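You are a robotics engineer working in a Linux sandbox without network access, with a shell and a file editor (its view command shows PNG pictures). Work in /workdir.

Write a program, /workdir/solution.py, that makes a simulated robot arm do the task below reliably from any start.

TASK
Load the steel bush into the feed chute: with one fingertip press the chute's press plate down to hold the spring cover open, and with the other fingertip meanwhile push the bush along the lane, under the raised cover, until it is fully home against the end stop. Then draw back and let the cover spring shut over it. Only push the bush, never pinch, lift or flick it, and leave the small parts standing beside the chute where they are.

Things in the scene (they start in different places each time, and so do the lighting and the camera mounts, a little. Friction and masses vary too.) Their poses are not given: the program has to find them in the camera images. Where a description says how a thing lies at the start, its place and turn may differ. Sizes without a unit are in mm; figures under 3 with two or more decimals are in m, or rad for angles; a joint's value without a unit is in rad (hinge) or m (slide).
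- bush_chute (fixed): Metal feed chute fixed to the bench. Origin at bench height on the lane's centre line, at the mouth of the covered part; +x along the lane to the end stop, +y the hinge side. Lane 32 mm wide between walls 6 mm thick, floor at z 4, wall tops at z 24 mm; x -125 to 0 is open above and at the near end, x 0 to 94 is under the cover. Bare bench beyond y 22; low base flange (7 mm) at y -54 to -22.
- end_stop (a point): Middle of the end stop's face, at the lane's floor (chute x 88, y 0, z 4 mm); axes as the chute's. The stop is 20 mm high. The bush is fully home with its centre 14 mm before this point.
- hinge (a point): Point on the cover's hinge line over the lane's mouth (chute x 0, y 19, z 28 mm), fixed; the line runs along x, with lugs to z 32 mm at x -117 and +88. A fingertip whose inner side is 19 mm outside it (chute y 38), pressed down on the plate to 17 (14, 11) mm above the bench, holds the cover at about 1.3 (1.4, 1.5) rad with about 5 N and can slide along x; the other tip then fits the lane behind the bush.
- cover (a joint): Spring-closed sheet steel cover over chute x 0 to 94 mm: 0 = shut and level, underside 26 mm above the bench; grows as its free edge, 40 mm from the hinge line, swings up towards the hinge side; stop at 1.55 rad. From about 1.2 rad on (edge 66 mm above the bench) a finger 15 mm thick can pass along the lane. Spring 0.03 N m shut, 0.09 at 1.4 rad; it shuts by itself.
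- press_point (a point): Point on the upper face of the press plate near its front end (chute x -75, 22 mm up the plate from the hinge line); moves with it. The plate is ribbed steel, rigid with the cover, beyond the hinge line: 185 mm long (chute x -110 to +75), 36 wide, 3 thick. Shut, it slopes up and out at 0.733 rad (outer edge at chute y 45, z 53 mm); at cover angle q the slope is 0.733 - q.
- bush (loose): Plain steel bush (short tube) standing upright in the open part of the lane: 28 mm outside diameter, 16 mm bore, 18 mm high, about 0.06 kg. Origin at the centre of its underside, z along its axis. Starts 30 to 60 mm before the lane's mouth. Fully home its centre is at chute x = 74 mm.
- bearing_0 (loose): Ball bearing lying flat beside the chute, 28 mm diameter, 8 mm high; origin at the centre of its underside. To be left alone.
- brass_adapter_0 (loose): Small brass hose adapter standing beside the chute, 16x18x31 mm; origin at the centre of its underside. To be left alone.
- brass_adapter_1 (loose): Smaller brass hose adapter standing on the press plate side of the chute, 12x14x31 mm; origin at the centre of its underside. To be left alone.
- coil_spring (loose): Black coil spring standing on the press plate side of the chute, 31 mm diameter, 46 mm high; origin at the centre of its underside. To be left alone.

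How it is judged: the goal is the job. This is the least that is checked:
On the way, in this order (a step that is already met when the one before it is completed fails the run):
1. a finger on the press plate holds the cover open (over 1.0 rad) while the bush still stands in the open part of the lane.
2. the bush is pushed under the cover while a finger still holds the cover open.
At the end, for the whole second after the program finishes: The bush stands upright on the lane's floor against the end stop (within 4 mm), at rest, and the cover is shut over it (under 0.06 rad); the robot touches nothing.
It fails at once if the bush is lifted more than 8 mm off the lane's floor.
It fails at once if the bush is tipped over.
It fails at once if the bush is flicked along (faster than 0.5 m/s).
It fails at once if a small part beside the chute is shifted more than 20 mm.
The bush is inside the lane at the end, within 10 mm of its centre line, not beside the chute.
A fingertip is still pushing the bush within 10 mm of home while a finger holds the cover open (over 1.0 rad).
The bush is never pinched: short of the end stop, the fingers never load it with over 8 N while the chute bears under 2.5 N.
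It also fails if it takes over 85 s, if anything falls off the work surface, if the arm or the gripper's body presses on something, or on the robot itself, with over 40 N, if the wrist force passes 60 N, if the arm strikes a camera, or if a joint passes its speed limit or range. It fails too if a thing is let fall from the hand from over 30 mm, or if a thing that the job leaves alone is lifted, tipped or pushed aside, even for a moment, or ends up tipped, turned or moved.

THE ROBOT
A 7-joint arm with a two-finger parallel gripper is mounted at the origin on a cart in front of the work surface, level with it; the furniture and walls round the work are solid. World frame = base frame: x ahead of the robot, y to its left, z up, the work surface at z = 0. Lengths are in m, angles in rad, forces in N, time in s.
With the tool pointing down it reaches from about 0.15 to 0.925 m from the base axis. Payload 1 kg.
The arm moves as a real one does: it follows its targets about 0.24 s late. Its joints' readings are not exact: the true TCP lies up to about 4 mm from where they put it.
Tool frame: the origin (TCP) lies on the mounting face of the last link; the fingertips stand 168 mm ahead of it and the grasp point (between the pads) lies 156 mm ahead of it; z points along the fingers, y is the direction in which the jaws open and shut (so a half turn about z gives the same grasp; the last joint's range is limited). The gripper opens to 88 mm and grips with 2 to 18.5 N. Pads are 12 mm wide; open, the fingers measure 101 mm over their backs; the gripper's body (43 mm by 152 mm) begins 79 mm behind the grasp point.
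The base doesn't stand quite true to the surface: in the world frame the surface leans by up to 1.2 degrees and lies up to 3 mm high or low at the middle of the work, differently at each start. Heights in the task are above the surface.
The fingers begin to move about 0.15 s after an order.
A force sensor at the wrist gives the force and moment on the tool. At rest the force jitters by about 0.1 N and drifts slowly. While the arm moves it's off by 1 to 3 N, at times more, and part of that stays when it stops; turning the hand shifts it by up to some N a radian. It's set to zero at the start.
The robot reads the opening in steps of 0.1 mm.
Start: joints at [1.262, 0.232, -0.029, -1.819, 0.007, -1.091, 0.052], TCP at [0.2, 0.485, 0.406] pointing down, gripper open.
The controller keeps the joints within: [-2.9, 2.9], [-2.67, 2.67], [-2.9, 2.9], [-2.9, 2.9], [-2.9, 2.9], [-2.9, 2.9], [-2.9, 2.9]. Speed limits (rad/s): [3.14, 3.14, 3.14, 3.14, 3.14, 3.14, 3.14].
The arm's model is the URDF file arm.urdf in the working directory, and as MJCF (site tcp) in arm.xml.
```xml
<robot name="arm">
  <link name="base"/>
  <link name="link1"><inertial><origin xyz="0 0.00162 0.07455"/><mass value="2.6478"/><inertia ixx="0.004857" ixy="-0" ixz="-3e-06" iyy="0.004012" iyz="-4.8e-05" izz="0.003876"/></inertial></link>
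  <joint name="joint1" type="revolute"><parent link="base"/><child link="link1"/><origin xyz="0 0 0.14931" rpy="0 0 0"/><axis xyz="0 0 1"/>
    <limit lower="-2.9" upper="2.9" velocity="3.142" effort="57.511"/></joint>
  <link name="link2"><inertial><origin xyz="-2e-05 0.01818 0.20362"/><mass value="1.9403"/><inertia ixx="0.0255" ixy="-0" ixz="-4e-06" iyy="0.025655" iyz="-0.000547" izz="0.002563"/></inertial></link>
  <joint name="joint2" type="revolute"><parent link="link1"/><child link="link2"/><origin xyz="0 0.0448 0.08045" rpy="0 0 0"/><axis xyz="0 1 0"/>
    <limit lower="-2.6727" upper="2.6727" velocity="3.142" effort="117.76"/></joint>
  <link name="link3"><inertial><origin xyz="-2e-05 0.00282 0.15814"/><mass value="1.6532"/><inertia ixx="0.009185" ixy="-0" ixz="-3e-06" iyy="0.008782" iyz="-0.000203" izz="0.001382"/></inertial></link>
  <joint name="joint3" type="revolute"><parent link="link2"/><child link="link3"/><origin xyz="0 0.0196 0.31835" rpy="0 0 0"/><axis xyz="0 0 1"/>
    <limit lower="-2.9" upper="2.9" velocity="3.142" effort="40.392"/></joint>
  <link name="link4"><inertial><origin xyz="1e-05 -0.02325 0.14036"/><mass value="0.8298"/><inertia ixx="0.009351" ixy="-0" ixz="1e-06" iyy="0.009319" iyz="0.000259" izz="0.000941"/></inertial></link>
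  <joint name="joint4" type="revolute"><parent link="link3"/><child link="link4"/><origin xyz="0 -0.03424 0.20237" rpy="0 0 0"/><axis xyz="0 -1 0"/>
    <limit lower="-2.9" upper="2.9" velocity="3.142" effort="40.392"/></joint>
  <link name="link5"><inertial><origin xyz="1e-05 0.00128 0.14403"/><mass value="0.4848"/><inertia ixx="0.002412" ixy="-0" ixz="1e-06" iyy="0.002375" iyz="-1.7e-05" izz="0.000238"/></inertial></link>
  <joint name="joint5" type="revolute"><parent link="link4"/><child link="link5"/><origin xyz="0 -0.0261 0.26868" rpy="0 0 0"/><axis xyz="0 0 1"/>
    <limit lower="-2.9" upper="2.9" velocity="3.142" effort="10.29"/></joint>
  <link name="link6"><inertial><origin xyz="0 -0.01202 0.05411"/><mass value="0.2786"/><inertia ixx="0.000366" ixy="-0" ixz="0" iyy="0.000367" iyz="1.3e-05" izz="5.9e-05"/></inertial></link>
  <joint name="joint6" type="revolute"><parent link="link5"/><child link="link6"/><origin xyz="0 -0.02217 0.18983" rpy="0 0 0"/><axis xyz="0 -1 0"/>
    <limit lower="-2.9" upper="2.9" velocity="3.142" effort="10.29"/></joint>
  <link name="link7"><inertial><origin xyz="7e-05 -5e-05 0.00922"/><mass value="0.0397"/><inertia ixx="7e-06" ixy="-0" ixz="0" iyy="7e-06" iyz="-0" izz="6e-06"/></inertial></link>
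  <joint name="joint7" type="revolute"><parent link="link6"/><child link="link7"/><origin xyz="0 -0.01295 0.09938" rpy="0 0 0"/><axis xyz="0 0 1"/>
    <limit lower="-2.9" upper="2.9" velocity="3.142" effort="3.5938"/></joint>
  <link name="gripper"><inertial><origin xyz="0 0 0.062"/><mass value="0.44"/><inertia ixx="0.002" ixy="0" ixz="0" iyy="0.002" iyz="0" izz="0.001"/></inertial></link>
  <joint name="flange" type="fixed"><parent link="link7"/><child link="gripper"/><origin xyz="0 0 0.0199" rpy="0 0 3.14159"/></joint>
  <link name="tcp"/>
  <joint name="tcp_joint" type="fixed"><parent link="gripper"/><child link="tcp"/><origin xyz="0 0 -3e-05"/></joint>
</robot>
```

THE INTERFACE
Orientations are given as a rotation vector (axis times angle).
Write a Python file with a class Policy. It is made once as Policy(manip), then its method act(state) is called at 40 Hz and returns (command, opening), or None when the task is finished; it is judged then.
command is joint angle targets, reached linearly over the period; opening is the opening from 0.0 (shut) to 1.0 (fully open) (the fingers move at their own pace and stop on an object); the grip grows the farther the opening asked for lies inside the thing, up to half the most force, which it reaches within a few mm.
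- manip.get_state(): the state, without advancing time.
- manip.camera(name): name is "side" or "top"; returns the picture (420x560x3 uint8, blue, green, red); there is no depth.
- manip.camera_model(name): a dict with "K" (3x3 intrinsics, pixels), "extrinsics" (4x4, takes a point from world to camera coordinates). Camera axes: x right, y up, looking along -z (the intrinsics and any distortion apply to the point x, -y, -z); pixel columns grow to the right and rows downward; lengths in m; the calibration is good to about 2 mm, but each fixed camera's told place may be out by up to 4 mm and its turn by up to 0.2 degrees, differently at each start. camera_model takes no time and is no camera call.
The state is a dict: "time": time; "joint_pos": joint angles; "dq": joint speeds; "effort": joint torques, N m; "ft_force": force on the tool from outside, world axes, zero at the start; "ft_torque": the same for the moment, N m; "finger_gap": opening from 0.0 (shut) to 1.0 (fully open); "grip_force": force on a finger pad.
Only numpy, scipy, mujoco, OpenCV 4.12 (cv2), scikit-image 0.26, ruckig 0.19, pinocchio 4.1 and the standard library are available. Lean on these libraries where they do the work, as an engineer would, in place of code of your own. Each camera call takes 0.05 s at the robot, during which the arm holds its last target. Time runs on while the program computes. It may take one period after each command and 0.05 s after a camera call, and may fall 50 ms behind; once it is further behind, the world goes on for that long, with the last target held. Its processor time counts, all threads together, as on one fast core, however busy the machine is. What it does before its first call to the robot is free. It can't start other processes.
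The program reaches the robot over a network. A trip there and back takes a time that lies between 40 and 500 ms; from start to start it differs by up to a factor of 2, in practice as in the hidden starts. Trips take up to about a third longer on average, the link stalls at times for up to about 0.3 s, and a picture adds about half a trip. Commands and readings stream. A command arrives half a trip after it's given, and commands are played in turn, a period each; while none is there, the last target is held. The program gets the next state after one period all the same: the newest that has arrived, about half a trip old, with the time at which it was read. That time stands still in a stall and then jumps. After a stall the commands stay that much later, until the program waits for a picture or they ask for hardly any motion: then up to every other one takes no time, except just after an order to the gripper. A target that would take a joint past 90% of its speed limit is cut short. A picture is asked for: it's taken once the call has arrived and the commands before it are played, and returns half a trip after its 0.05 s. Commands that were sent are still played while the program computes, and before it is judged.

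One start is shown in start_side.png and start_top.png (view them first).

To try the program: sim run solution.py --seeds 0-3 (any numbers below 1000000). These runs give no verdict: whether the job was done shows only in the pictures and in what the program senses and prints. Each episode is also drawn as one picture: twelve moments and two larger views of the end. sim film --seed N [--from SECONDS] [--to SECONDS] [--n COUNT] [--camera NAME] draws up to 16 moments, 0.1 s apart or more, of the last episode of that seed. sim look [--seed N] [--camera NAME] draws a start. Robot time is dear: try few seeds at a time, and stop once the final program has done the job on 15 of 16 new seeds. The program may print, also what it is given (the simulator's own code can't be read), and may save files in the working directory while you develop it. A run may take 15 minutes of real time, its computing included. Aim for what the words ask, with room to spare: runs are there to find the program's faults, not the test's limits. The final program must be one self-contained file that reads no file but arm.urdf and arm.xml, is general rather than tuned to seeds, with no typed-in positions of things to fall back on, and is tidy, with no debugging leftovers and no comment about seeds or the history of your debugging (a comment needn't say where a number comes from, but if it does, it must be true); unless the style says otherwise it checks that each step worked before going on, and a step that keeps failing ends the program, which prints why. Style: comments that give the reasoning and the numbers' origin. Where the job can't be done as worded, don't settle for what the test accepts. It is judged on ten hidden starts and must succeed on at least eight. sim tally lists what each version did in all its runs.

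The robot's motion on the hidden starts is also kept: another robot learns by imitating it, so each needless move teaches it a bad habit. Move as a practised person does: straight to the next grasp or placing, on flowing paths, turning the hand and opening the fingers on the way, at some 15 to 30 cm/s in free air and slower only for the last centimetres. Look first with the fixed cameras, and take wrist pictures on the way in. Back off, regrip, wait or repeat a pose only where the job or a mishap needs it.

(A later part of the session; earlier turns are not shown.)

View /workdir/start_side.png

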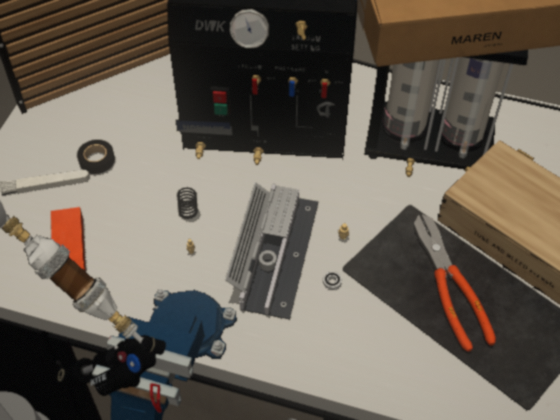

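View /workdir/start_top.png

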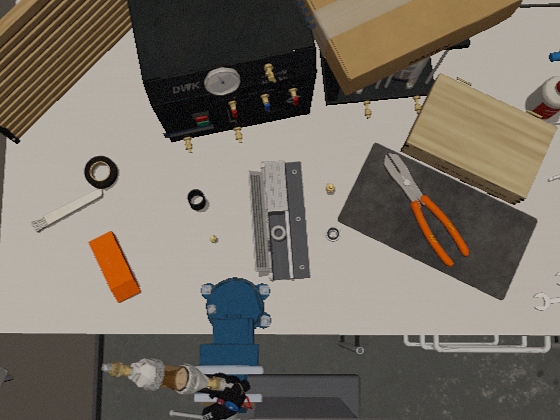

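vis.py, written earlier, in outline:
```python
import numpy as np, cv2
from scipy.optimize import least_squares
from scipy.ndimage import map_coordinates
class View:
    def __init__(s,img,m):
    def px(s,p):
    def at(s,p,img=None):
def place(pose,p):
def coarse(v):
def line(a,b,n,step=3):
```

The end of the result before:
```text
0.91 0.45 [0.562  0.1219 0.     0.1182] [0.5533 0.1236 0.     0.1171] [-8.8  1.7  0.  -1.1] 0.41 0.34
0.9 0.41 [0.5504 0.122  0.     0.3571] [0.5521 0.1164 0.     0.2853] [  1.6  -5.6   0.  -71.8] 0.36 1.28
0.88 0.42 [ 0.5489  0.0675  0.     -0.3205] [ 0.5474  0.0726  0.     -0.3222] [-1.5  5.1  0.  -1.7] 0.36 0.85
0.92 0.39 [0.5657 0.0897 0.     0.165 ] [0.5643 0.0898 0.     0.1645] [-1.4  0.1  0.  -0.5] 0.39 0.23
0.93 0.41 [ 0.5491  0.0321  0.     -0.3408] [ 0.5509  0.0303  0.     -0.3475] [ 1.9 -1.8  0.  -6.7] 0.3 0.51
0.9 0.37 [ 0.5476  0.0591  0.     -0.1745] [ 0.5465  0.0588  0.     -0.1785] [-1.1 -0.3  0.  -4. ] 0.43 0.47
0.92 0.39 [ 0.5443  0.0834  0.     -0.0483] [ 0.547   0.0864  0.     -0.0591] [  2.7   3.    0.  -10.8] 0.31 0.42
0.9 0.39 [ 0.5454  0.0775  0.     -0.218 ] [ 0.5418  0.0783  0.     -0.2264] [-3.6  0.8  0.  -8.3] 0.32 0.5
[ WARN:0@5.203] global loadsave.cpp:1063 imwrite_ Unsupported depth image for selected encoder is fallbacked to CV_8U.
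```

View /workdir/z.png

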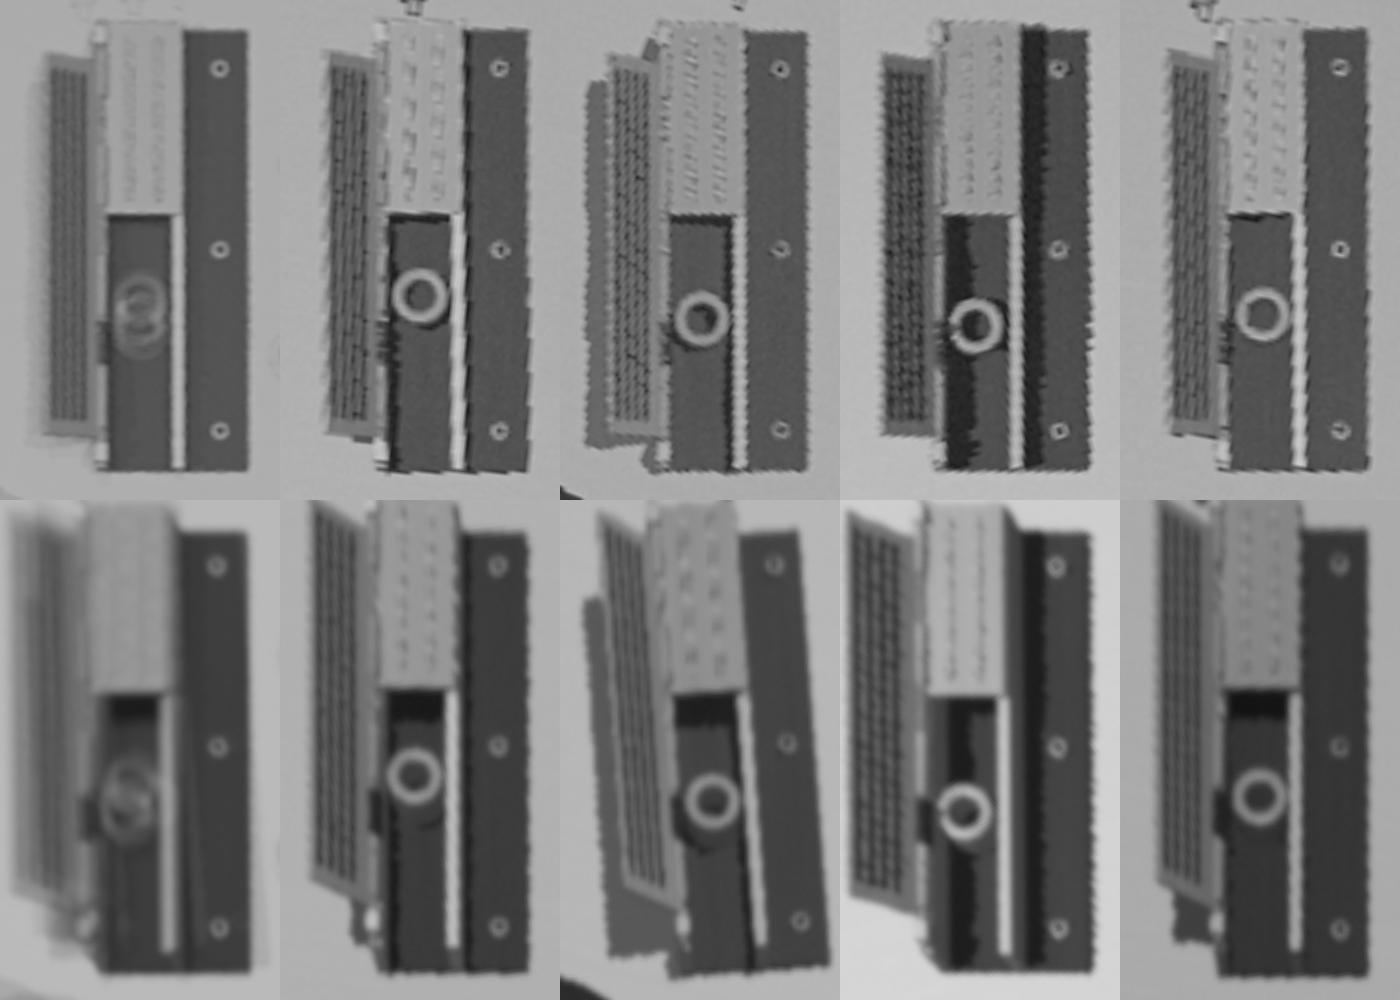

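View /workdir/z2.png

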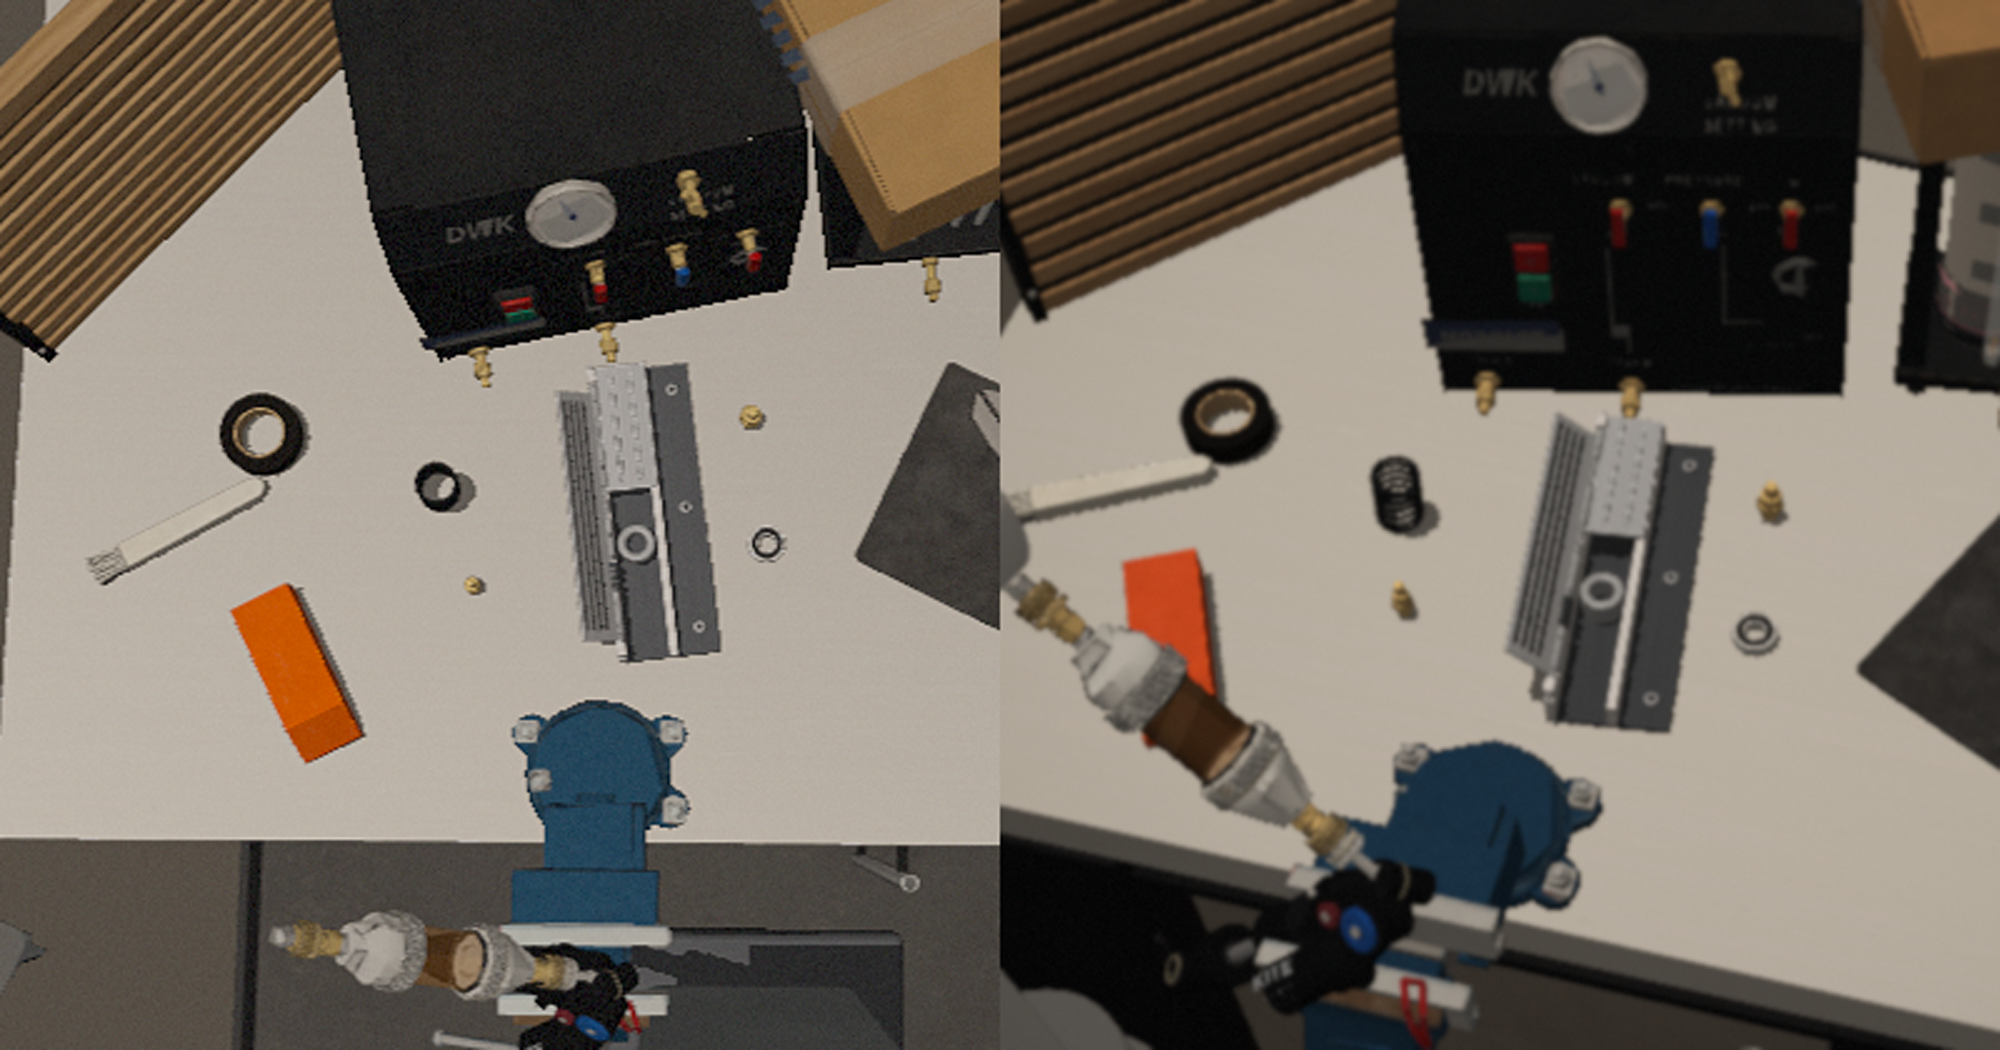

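```bash
cd /workdir; cat > tri.py <<'E'
from vis import *;import pickle
d=pickle.load(open('data/g000.pkl','rb'));T=View(d['top'],d['top_m']);S=View(d['side'],d['side_m'])
for n,a,b in [('tip',(280,937),(1008,580)),('brass',(315,940),(1045,605)),('white',(385,950),(1130,675)),('brass2',(550,970),(1325,835)),('blue',(590,1028),(1357,930)),('knob',(625,975),(1415,882)),('jaw',(668,936),(1502,915)),('jaw2',(666,1003),(1472,995)),('bolt',(672,732),(1583,795)),('vice',(657,872),(1440,860)),
 ('gauge',(572,215),(1598,87)),('red',(600,295),(1618,240)),('blue',(683,278),(1710,240)),('red2',(753,262),(1790,240)),('cornerL',(440,360),(1445,390)),('cornerR',(787,288),(1842,393)),('fit',(611,358),(1631,412)),('sw',(520,316),(1533,290)),('shelf',(545,323),(1562,335)),('shelfL',(422,345),(1425,335)),('box',(885,250),(1922,163)),('knob',(700,212),(1730,95))]:
    a=np.array(a)/2.5;b=(np.array(b)-[1000,0])/2.5
    r=least_squares(lambda p:np.r_[T.px(p)-a,S.px(p)-b],[.5,0,0]);print(n,r.x.round(3),abs(r.fun).max().round(1))
import mujoco
m=mujoco.MjModel.from_xml_path('arm.xml');D=mujoco.MjData(m);D.qpos[:]=[1.262,0.232,-0.029,-1.819,0.007,-1.091,0.052];mujoco.mj_forward(m,D);print(D.xpos.round(3),D.site_xmat.reshape(3,3).round(3))
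E
python tri.py
```

```text
tip [0.261 0.306 0.327] 2.2
brass [0.259 0.289 0.317] 2.6
white [0.251 0.254 0.282] 1.6
brass2 [0.231 0.165 0.199] 1.7
blue [0.194 0.139 0.181] 1.0
knob [0.226 0.119 0.18 ] 2.1
jaw [0.246 0.09  0.118] 0.1
jaw2 [0.202 0.092 0.115] 0.6
bolt [0.382 0.092 0.006] 1.5
vice [0.278 0.12  0.109] 13.2
gauge [0.696 0.152 0.269] 1.7
red [0.671 0.14  0.171] 1.5
blue [0.682 0.084 0.172] 1.9
red2 [0.693 0.037 0.171] 2.0
cornerL [0.664 0.27  0.002] 1.1
cornerR [0.72  0.006 0.004] 2.0
fit [0.663 0.139 0.015] 1.1
sw [0.671 0.199 0.111] 1.5
shelf [0.678 0.186 0.065] 1.5
shelfL [0.662 0.276 0.058] 1.3
box [ 0.673 -0.042  0.271] 1.8
knob [0.694 0.073 0.28 ] 2.0
[[ 0.     0.     0.   ]
 [ 0.     0.     0.149]
 [-0.043  0.014  0.23 ]
 [-0.039  0.089  0.54 ]
 [ 0.007  0.122  0.737]
 [ 0.112  0.338  0.613]
 [ 0.189  0.49   0.525]
 [ 0.201  0.485  0.426]
 [ 0.201  0.485  0.406]] [[ 0.382  0.924  0.   ]
 [ 0.924 -0.382 -0.   ]
 [-0.     0.    -1.   ]]
```

```bash
cd /workdir; cat > exp1.py <<'E'
import sys; sys.path.insert(0,'/workdir')
import numpy as np, pickle, glob, mujoco
from scipy.spatial.transform import Rotation as Rot
E
sed -n '1,/^if __name__/p' vis.py | head -n -1 >> exp1.py; cat >> exp1.py <<'E'
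class Arm:
    def __init__(s):
        s.m=mujoco.MjModel.from_xml_path('arm.xml');s.d=mujoco.MjData(s.m)
    def fk(s,q):
        s.d.qpos[:]=q;mujoco.mj_kinematics(s.m,s.d);R=s.d.site_xmat[0].reshape(3,3).copy();return s.d.site_xpos[0]+.168*R[:,2],R
    def ik(s,q,p,R,q3):
        q=q.copy();q[2]=q3;J=np.zeros((6,7));k=[0,1,3,4,5,6]
        for _ in range(3):
            p0,R0=s.fk(q);mujoco.mj_comPos(s.m,s.d);mujoco.mj_jac(s.m,s.d,J[:3],J[3:],p0,7+1)
            q[k]+=np.linalg.solve(J[:,k],np.r_[p-p0,Rot.from_matrix(R@R0.T).as_rotvec()])
        return q
def ss(u): return u**3*(10-15*u+6*u*u)
class Policy:
    def __init__(s,m): s.m=m;s.arm=Arm();s.g=s.run();s.D={'log':[],'pics':[]}
    def act(s,st):
        s.st=st;r=next(s.g,None)
        if r is not None: s.D['log'].append((st,r))
        return r
    def pic(s,c):
        im=s.m.camera(c);s.D['pics'].append((c,im,s.m.camera_model(c),s.m.get_state(),s.q.copy()));return View(im,s.m.camera_model(c))
    def go(s,p,T):
        p0=s.p.copy();n=int(T*40)
        for i in range(1,n+1):
            s.p=p0+(p-p0)*ss(i/n);s.q=s.arm.ik(s.q,place(s.pose,s.p),s.R,s.q[2]);yield s.q,s.o
    def hold(s,T):
        for i in range(int(T*40)): yield s.q,s.o
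    def run(s):
        s.q=np.array(s.st['joint_pos']);T=s.pic('top');S=s.pic('side');pose=s.pose=fine(T,coarse(T)[1])[0];s.D['pose']=pose
        p0,R0=s.arm.fk(s.q);s.p=np.array([-.085,.0205,.07]);p1=place(pose,s.p)
        s.R=R1=Rot.from_euler('zxy',[0,0,0]).as_matrix()@Rot.from_euler('z',pose[3]).as_matrix()@Rot.from_euler('y',-.08).as_matrix()@np.diag([1,-1,-1.])
        rv=Rot.from_matrix(R1@R0.T).as_rotvec();s.o=35/88;q30=s.q[2]
        pol=lambda p:np.array([np.hypot(p[0],p[1]),np.arctan2(p[1],p[0]),p[2]]);a,b=pol(p0),pol(p1)
        for i in range(1,121):
            u=ss(i/120);r,th,z=a+(b-a)*[u,u,u**3]
            s.q=s.arm.ik(s.q,np.array([r*np.cos(th),r*np.sin(th),z]),Rot.from_rotvec(rv*u).as_matrix()@R0,q30+(-.25-q30)*u);yield s.q,s.o
        yield from s.hold(.5);s.pic('side');s.pic('top')
        yield from s.go(np.array([-.085,.0205,.017]),2);yield from s.hold(.5);s.pic('side');s.pic('top')
        yield from s.go(np.array([.045,.0205,.017]),3);yield from s.hold(.5);s.pic('side')
        yield from s.go(np.array([.058,.0205,.017]),2);yield from s.hold(.5);s.pic('side')
        yield from s.go(np.array([-.02,.0205,.017]),1.5);yield from s.go(np.array([-.02,.0205,.09]),1.5);yield from s.hold(.5);s.pic('side')
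        pickle.dump(s.D,open('/workdir/data/e%03d.pkl'%len(glob.glob('/workdir/data/e*.pkl')),'wb'))
E
python - <<'E'
from exp1 import *
a=Arm();print(a.m.body('gripper').id)
for q3 in(-.25,0,.25):
    q=np.array([.2,.4,q3,-1.8,0,-1,0])
    for _ in range(3):q=a.ik(q,np.array([.48,.1,.07]),np.diag([1,-1,-1.]),q3)
    print(q.round(2),a.d.xpos[4].round(3))
E
sim run exp1.py --seeds 3
```

```text
8
[ 0.47  0.44 -0.25 -2.02  0.16 -0.7   0.12] [0.176 0.125 0.705]
[ 0.27  0.39  0.   -2.06 -0.   -0.69  0.27] [0.183 0.082 0.711]
[ 0.06  0.36  0.25 -2.1  -0.14 -0.69  0.4 ] [0.191 0.043 0.714]
seed 3: ran (22.3 s, 0.12 s of it while the program computed)
  peaks (forces smoothed over 0.04 s; joint_speed as a share of its limit): {'wrist_N': 14.56, 'joint_speed': 0.15}
seed 3 drawn, picture: /workdir/pics/film_9_3.png
1 run
```

```bash
cd /workdir; cat > show.py <<'E'
from exp1 import *
D=pickle.load(open(sys.argv[1],'rb'));a=Arm();pose=D['pose'];Rz=Rot.from_euler('z',pose[3]).as_matrix()
for st,(q,o) in D['log'][100::8]:
    p=(a.fk(st['joint_pos'])[0]-pose[:3])@Rz*1e3;c=(a.fk(q)[0]-pose[:3])@Rz*1e3
    print('%.2f'%st['time'],c.round(1),p.round(1),(st['ft_force']@Rz).round(1),(st['ft_torque']@Rz).round(2),round(st['finger_gap']*88,1),round(st['grip_force'],1))
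L=[]
for c,im,m,st,q in D['pics'][2:]:
    v=View(im,m);u=v.px(place(pose,np.array([-.01,0.01,.04]))).astype(int);k=5
    I=cv2.resize(im[u[1]-90:u[1]+70,u[0]-50:u[0]+50],None,fx=k,fy=k,interpolation=cv2.INTER_CUBIC)
    p,R=a.fk(st['joint_pos'])
    for sg in(-1,1):
        w=(v.px(p+sg*R[:,1]*st['finger_gap']*.044)-[u[0]-50,u[1]-90]+.5)*k;cv2.circle(I,tuple(w.astype(int).tolist()),2,(0,0,255),-1)
    L.append(I)
L+=[L[0]*0]*(8-len(L));cv2.imwrite('z.png',np.vstack([np.hstack(L[:4]),np.hstack(L[4:8])]))
E
python show.py data/e000.pkl
```

View /workdir/z.png

View /workdir/pics/film_9_3.png

```text
3.55 [-84.6  35.3  85. ] [-101.5  172.4  183.9] [-0.4  1.   0.2] [ 0.    0.02 -0.  ] 35.0 0.0
3.78 [-84.9  23.7  73.3] [-89.2 114.2 150. ] [ 0.5 -0.4  0.4] [-0.02  0.02 -0.01] 35.0 0.0
4.00 [-85.   20.6  70.1] [-84.8  71.3 118.2] [ 0.1 -0.9  0.3] [ 0.    0.01 -0.01] 35.0 0.0
4.17 [-85.   20.5  70. ] [-84.1  46.5  96.9] [ 0.5 -0.2 -0.4] [-0.01  0.02 -0.02] 35.0 0.0
4.38 [-85.   20.5  70. ] [-84.5  30.2  80.2] [-0.3 -0.5 -0.2] [-0.    0.03 -0.01] 35.0 0.0
4.53 [-85.   20.5  70. ] [-84.7  24.7  74.4] [-0.1 -0.2  0.1] [-0.01  0.03 -0.  ] 35.0 0.0
5.96 [-85.   20.5  69.4] [-85.   20.5  70. ] [-0.1 -0.1 -0.1] [ 0.01  0.03 -0.  ] 35.0 0.0
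6.16 [-85.   20.5  66.4] [-85.   20.5  70. ] [ 0.1 -0.1 -0.3] [-0.01  0.03 -0.  ] 35.0 0.0
6.33 [-85.   20.5  60.5] [-85.   20.5  70. ] [-0.1 -0.1 -0.3] [-0.    0.04  0.  ] 35.0 0.0
6.60 [-85.   20.5  52. ] [-85.   20.5  69.4] [-0.1  0.   0.2] [ 0.    0.04 -0.01] 35.0 0.0
6.79 [-85.   20.5  42.3] [-85.   20.6  67.3] [ 0.1  0.  -0.2] [-0.    0.04 -0.  ] 35.0 0.0
6.97 [-85.   20.5  32.7] [-85.   20.5  63.3] [ 0.1  0.  -0.1] [ 0.01  0.04 -0.  ] 35.0 0.0
7.20 [-85.   20.5  24.8] [-85.   20.5  54.6] [-0.1 -0.2 -0.2] [ 0.    0.03 -0.01] 35.0 0.0
7.32 [-85.   20.5  19.6] [-85.   20.5  49.4] [-0.3 -0.2 -0.3] [ 0.    0.03 -0.  ] 35.0 0.0
7.58 [-85.   20.5  17.3] [-84.4  20.5  37.1] [ 0.  -0.2  1.9] [0.1  0.02 0.  ] 35.0 0.9
7.80 [-85.   20.5  17. ] [-84.4  20.9  28. ] [-0.2  0.8  2.8] [ 0.34 -0.03  0.01] 35.0 1.3
8.00 [-85.   20.5  17. ] [-84.3  21.   21.9] [0.3 2.3 2.8] [ 0.52 -0.1   0.02] 35.0 1.6
8.17 [-85.   20.5  17. ] [-84.3  20.8  18.9] [0.9 1.9 2.5] [ 0.46 -0.18 -0.  ] 35.0 1.6
9.48 [-84.9  20.5  17. ] [-84.7  20.3  17.1] [2.7 1.2 3.1] [ 0.34 -0.55 -0.04] 35.0 1.7
9.76 [-83.6  20.5  17. ] [-84.9  20.3  17. ] [2.9 1.1 3.1] [ 0.31 -0.56 -0.05] 35.0 1.7
10.01 [-79.7  20.5  17. ] [-84.9  20.3  17. ] [3.  0.8 3. ] [ 0.27 -0.58 -0.04] 35.0 1.6
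10.20 [-72.7  20.5  17. ] [-85.   20.3  17. ] [2.7 0.7 3.1] [ 0.27 -0.55 -0.05] 35.0 1.6
10.31 [-62.3  20.5  17. ] [-85.3  20.3  16.8] [2.6 0.5 3.2] [ 0.23 -0.56 -0.05] 35.0 1.7
10.58 [-49.2  20.5  17. ] [-85.2  20.1  15.9] [-0.9  0.3  3.5] [0.16 0.15 0.01] 35.0 1.8
10.78 [-34.1  20.5  17. ] [-80.8  20.3  15.4] [-3.6  1.4  2.6] [0.31 0.59 0.08] 35.0 1.7
10.97 [-18.   20.5  17. ] [-69.9  20.5  16.5] [-3.   0.9  2.8] [0.29 0.57 0.06] 35.0 1.7
11.18 [-2.  20.5 17. ] [-57.7  20.5  16.8] [-3.4  1.2  2.8] [0.28 0.62 0.08] 35.0 1.8
11.41 [12.7 20.5 17. ] [-41.   20.5  17.1] [-3.4  1.3  3.6] [0.28 0.62 0.08] 35.0 2.1
11.60 [25.2 20.5 17. ] [-25.8  20.5  17.2] [-3.8  0.9  4.5] [0.26 0.64 0.06] 35.0 2.6
11.77 [34.7 20.5 17. ] [-12.2  20.5  17.4] [-4.   0.8  5.3] [0.24 0.65 0.07] 35.0 3.0
11.97 [41.  20.5 17. ] [ 3.6 20.1 17.6] [-3.5 -0.   5.1] [0.01 0.55 0.01] 35.0 3.3
12.14 [44.1 20.5 17. ] [16.1 20.  17.8] [-3.6  0.2  6.4] [0.07 0.59 0.02] 35.0 3.6
12.33 [45.  20.5 17. ] [27.7 20.1 18. ] [-3.8 -0.   6.7] [0.06 0.61 0.02] 35.0 3.8
12.57 [45.  20.5 17. ] [38.  20.1 18.1] [-3.9  0.2  7. ] [0.06 0.6  0.03] 35.0 4.0
12.76 [45.  20.5 17. ] [43.1 20.1 18.2] [-4.2  0.3  6.9] [0.04 0.61 0.03] 35.0 4.0
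12.98 [45.  20.5 17. ] [45.9 20.1 18.3] [-3.9  0.3  7. ] [0.05 0.62 0.02] 35.0 4.0
13.79 [45.2 20.5 17. ] [46.6 20.1 18.3] [-4.   0.4  6.9] [0.05 0.62 0.03] 35.0 4.0
13.93 [45.9 20.5 17. ] [46.6 20.1 18.3] [-3.9  0.4  6.8] [0.04 0.63 0.04] 35.0 4.0
14.21 [47.3 20.5 17. ] [46.6 20.1 18.3] [-4.1  0.2  6.9] [0.04 0.61 0.04] 35.0 4.0
14.34 [49.4 20.5 17. ] [46.6 20.1 18.3] [-3.9  0.5  6.9] [0.04 0.61 0.02] 35.0 4.0
14.58 [51.8 20.5 17. ] [47.3 20.1 18.3] [-4.   0.3  6.9] [0.04 0.6  0.02] 35.0 4.0
14.84 [54.2 20.5 17. ] [48.8 20.1 18.3] [-4.4  0.2  6.7] [0.04 0.61 0.03] 35.0 4.0
14.93 [56.1 20.5 17. ] [49.3 20.1 18.3] [-4.2  0.2  7.1] [0.05 0.61 0.03] 35.0 4.1
15.25 [57.4 20.5 17. ] [52.4 20.1 18.4] [-4.2  0.4  7.3] [0.04 0.61 0.03] 35.0 4.1
15.41 [57.9 20.5 17. ] [54.  20.1 18.4] [-4.   0.2  7.3] [0.04 0.62 0.03] 35.0 4.1
15.63 [58.  20.5 17. ] [55.8 20.2 18.4] [-3.8  0.2  7.5] [0.06 0.61 0.02] 35.0 4.1
15.84 [58.  20.5 17. ] [57.4 20.1 18.4] [-4.8  0.2  8.3] [0.04 0.78 0.03] 35.0 4.6
16.03 [58.  20.5 17. ] [57.6 20.1 18.4] [-6.8  0.3 10.3] [ 0.02  1.1  -0.01] 35.0 5.5
16.81 [57.6 20.5 17. ] [57.6 20.1 18.3] [-7.9  0.3 11.5] [ 0.    1.31 -0.01] 35.0 6.1
16.97 [52.4 20.5 17. ] [57.7 20.1 18.3] [-7.9  0.1 11.4] [-0.    1.3  -0.02] 35.0 6.1
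17.20 [39.7 20.5 17. ] [57.6 20.1 18.3] [-7.8  0.5 11.6] [ 0.01  1.3  -0.02] 35.0 6.1
17.41 [21.4 20.5 17. ] [57.6 20.1 18.3] [-7.9  0.3 11.6] [ 0.01  1.32 -0.02] 35.0 6.1
17.58 [ 2.5 20.5 17. ] [57.5 20.1 18.5] [-1.4  2.1  6.5] [0.39 0.17 0.02] 35.0 4.0
17.77 [-11.9  20.5  17. ] [50.5 19.7 18.6] [4.2 1.2 4. ] [ 0.32 -0.69 -0.04] 35.0 2.1
18.00 [-19.   20.5  17. ] [30.  20.  18.1] [3.8 0.5 4.9] [ 0.18 -0.67 -0.04] 35.0 2.7
18.21 [-20.   20.5  17. ] [11.8 20.3 17.2] [3.9 0.9 4. ] [ 0.31 -0.67 -0.05] 35.0 2.0
18.41 [-20.   20.5  18.9] [-4.7 20.5 16.9] [2.9 1.2 3.8] [ 0.31 -0.62 -0.04] 35.0 1.9
18.55 [-20.   20.5  27.3] [-12.7  20.5  17. ] [3.6 1.3 3.5] [ 0.3  -0.63 -0.04] 35.0 2.0
18.70 [-20.   20.5  42.3] [-17.3  20.5  17.2] [3.1 1.6 3.9] [ 0.29 -0.64 -0.03] 35.0 2.2
19.02 [-20.   20.5  60.3] [-20.9  20.5  18.9] [2.4 1.5 2.4] [ 0.4  -0.4  -0.03] 35.0 1.5
19.20 [-20.   20.5  76.4] [-22.2  20.1  25.4] [1.7 0.3 1.3] [ 0.18 -0.25 -0.02] 35.0 0.9
19.42 [-20.   20.5  86.6] [-23.3  19.5  39.6] [-0.3 -1.4  0.2] [-0.12  0.05 -0.01] 35.0 0.3
19.62 [-20.   20.5  89.9] [-20.9  20.2  57.4] [ 0.1 -0.2  0. ] [-0.01  0.03  0.  ] 35.0 0.0
19.82 [-20.   20.5  90. ] [-20.4  20.4  69.8] [ 0.4 -0.7 -0.3] [ 0.01  0.03 -0.01] 35.0 0.0
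20.02 [-20.   20.5  90. ] [-20.   20.5  81.2] [-0.2  0.   0.1] [ 0.01  0.03 -0.  ] 35.0 0.0
```

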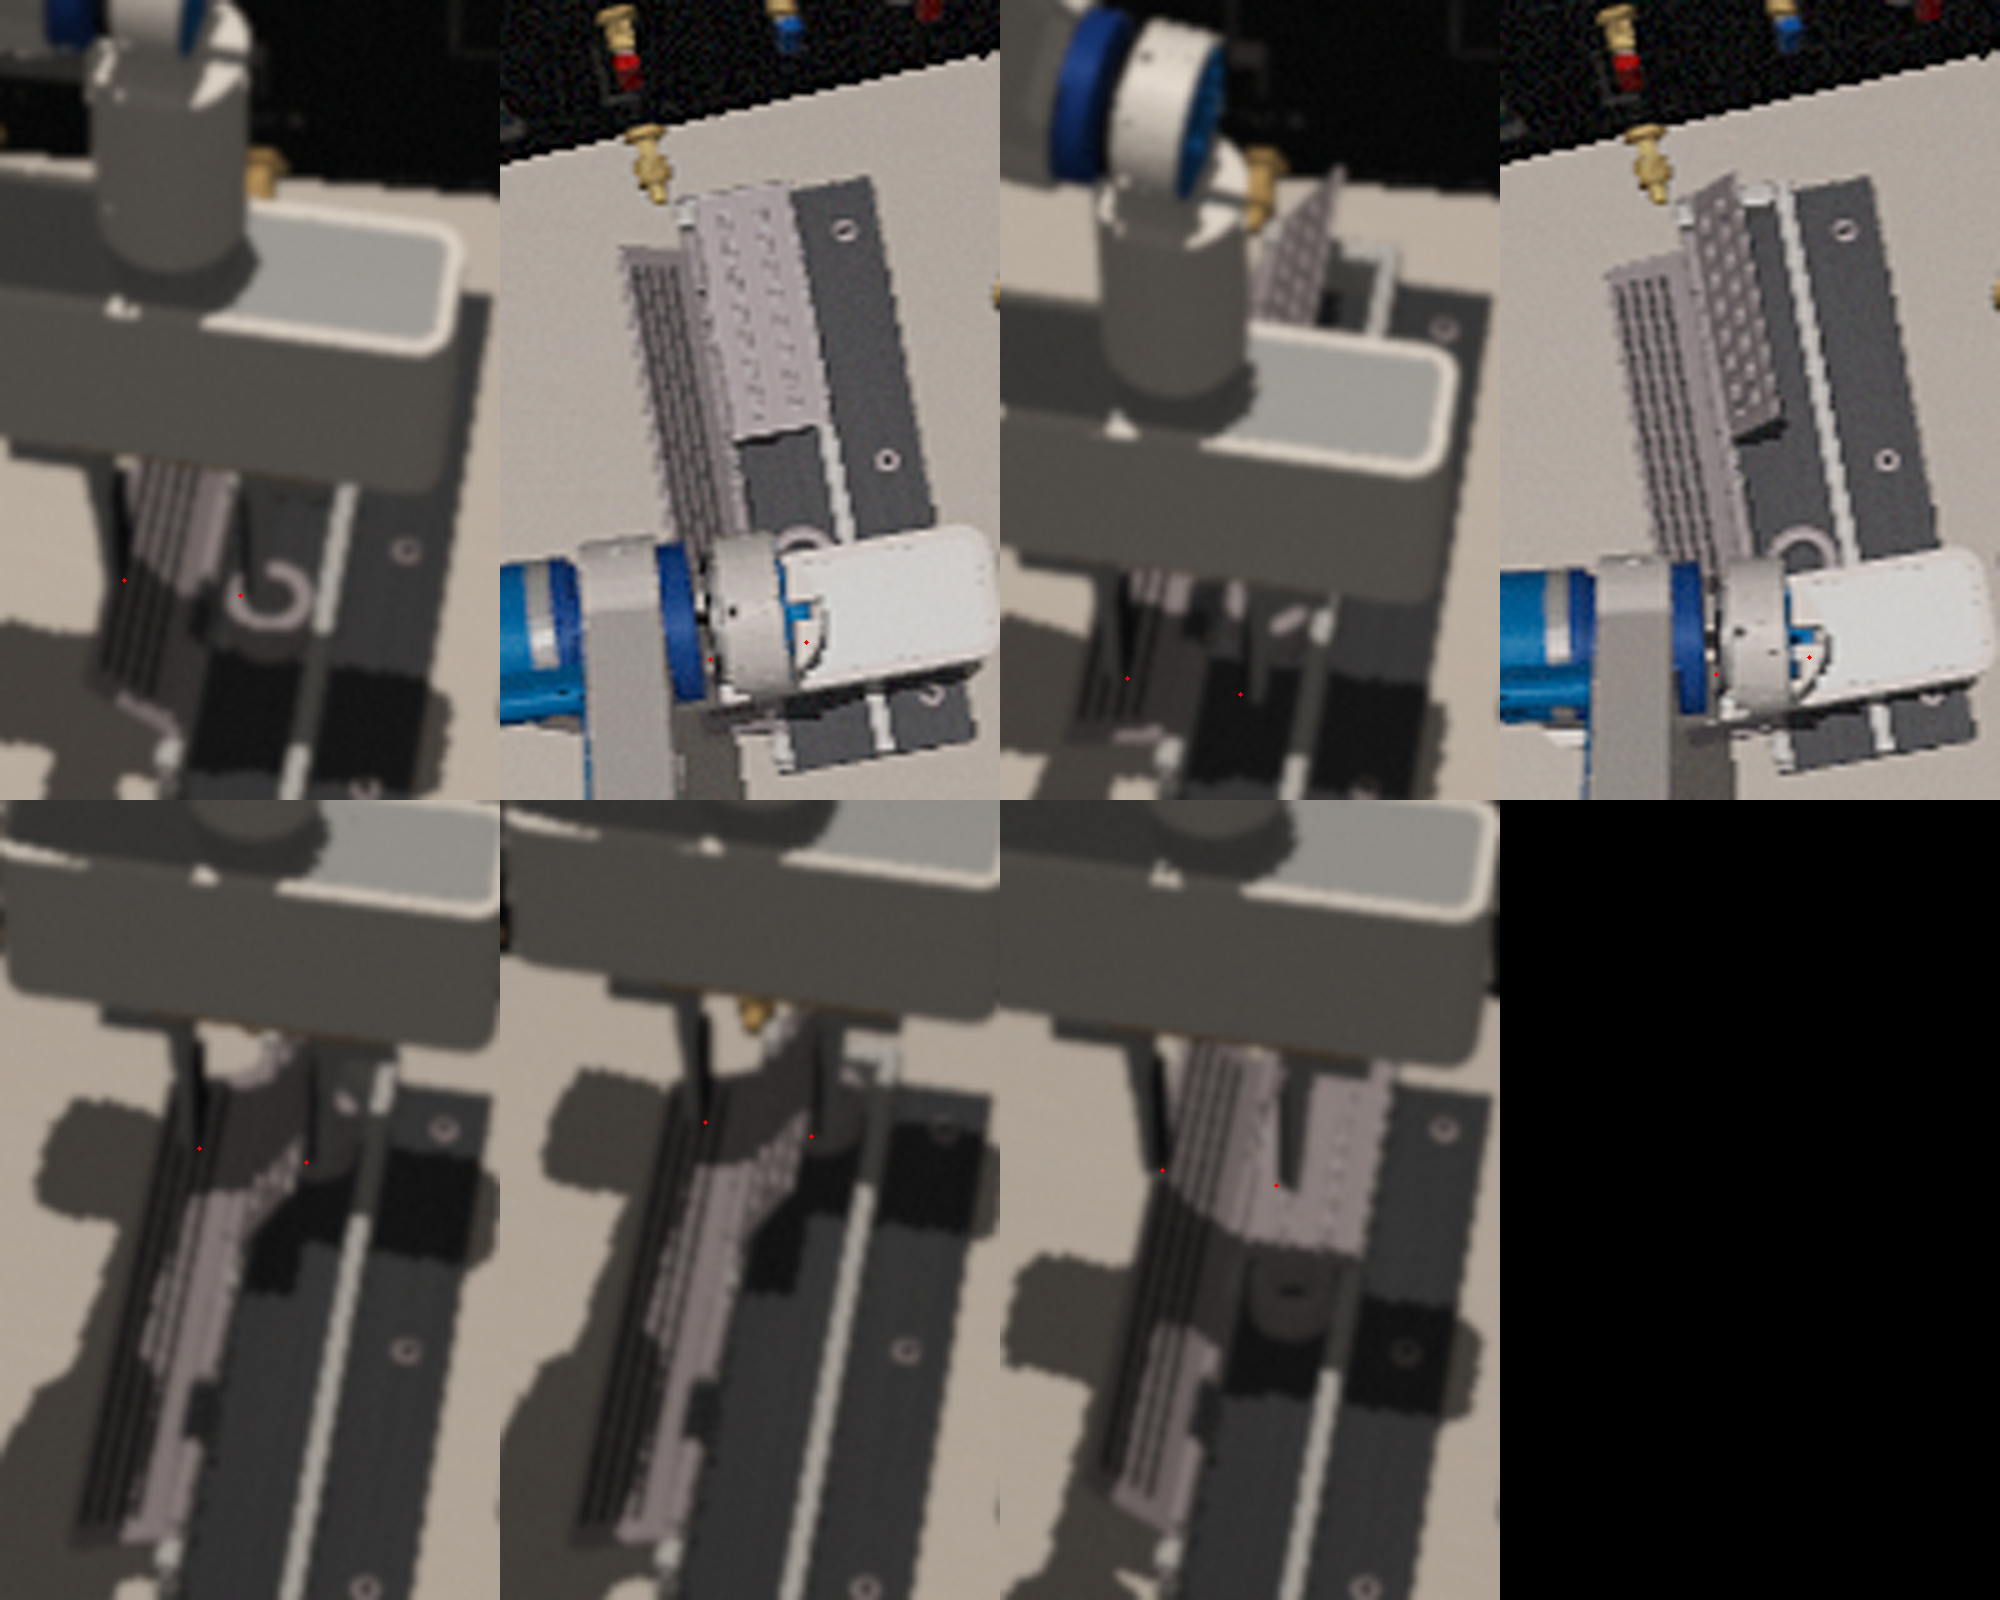

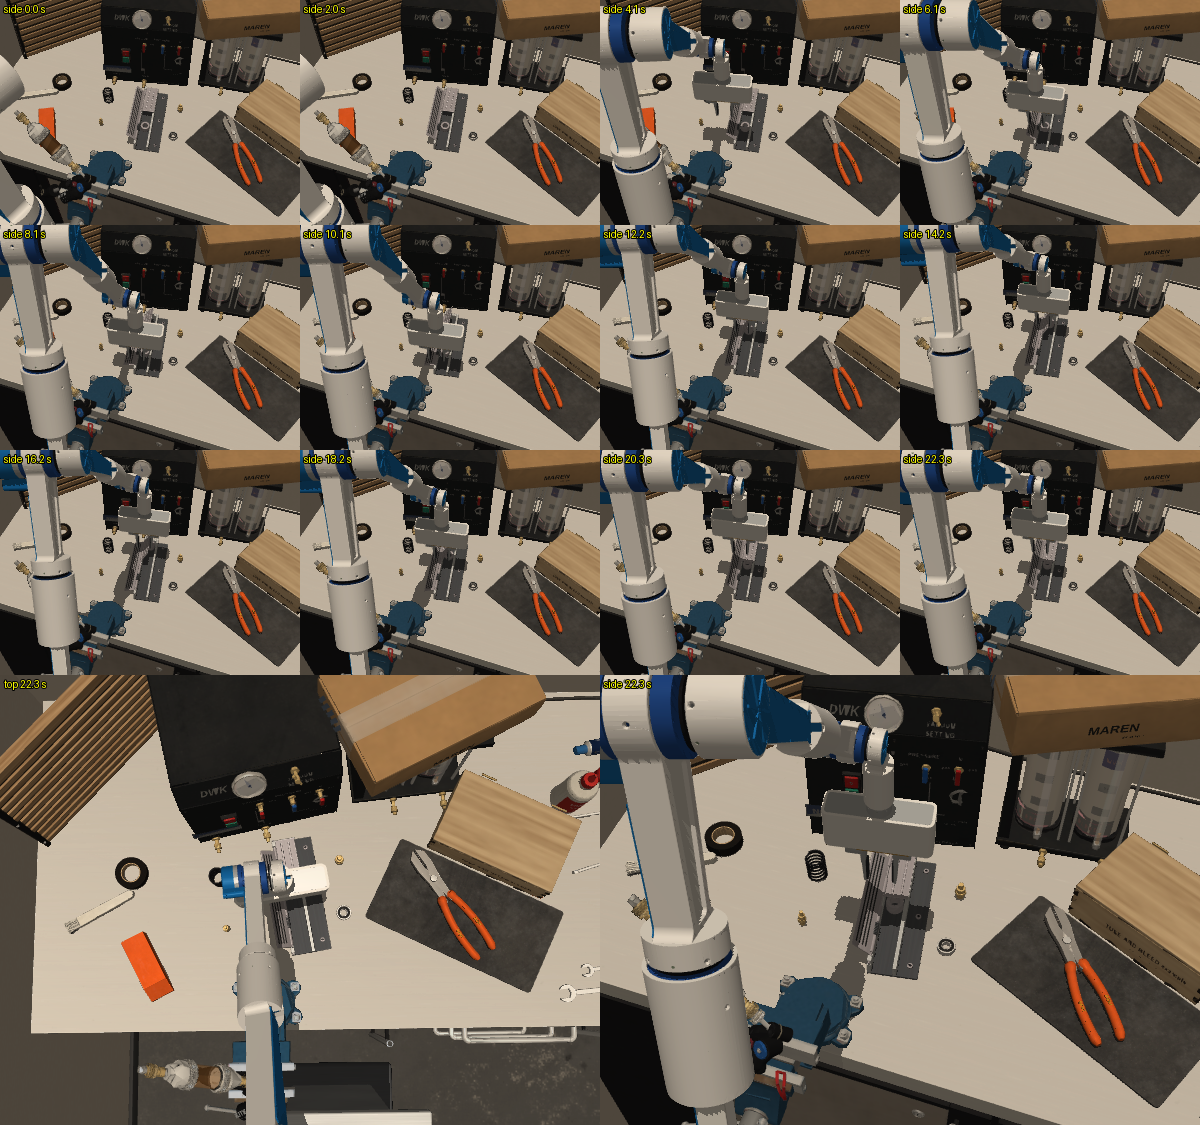

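```bash
cd /workdir; sim film --seed 3 --from 9.5 --to 20 --n 16 --camera side; python - <<'E'
from exp1 import *
D=pickle.load(open('data/e000.pkl','rb'));pose=D['pose'];L=[]
for i in (4,6,7,8):
    c,im,m,st,q=D['pics'][i];v=View(im,m);u=v.px(place(pose,np.array([[-.06,.05,.06,0.01][len(L)],0.01,.02]))).astype(int)
    I=cv2.resize(im[u[1]-40:u[1]+30,u[0]-30:u[0]+30],None,fx=8,fy=8,interpolation=cv2.INTER_CUBIC);L.append(np.clip((I-15.)*3.2,0,255).astype('u1'))
cv2.imwrite('z.png',np.hstack(L))
E
ls -t pics | head -1
```

View /workdir/z.png

```text
picture: /workdir/pics/part_0_3.png
part_0_3.png
```

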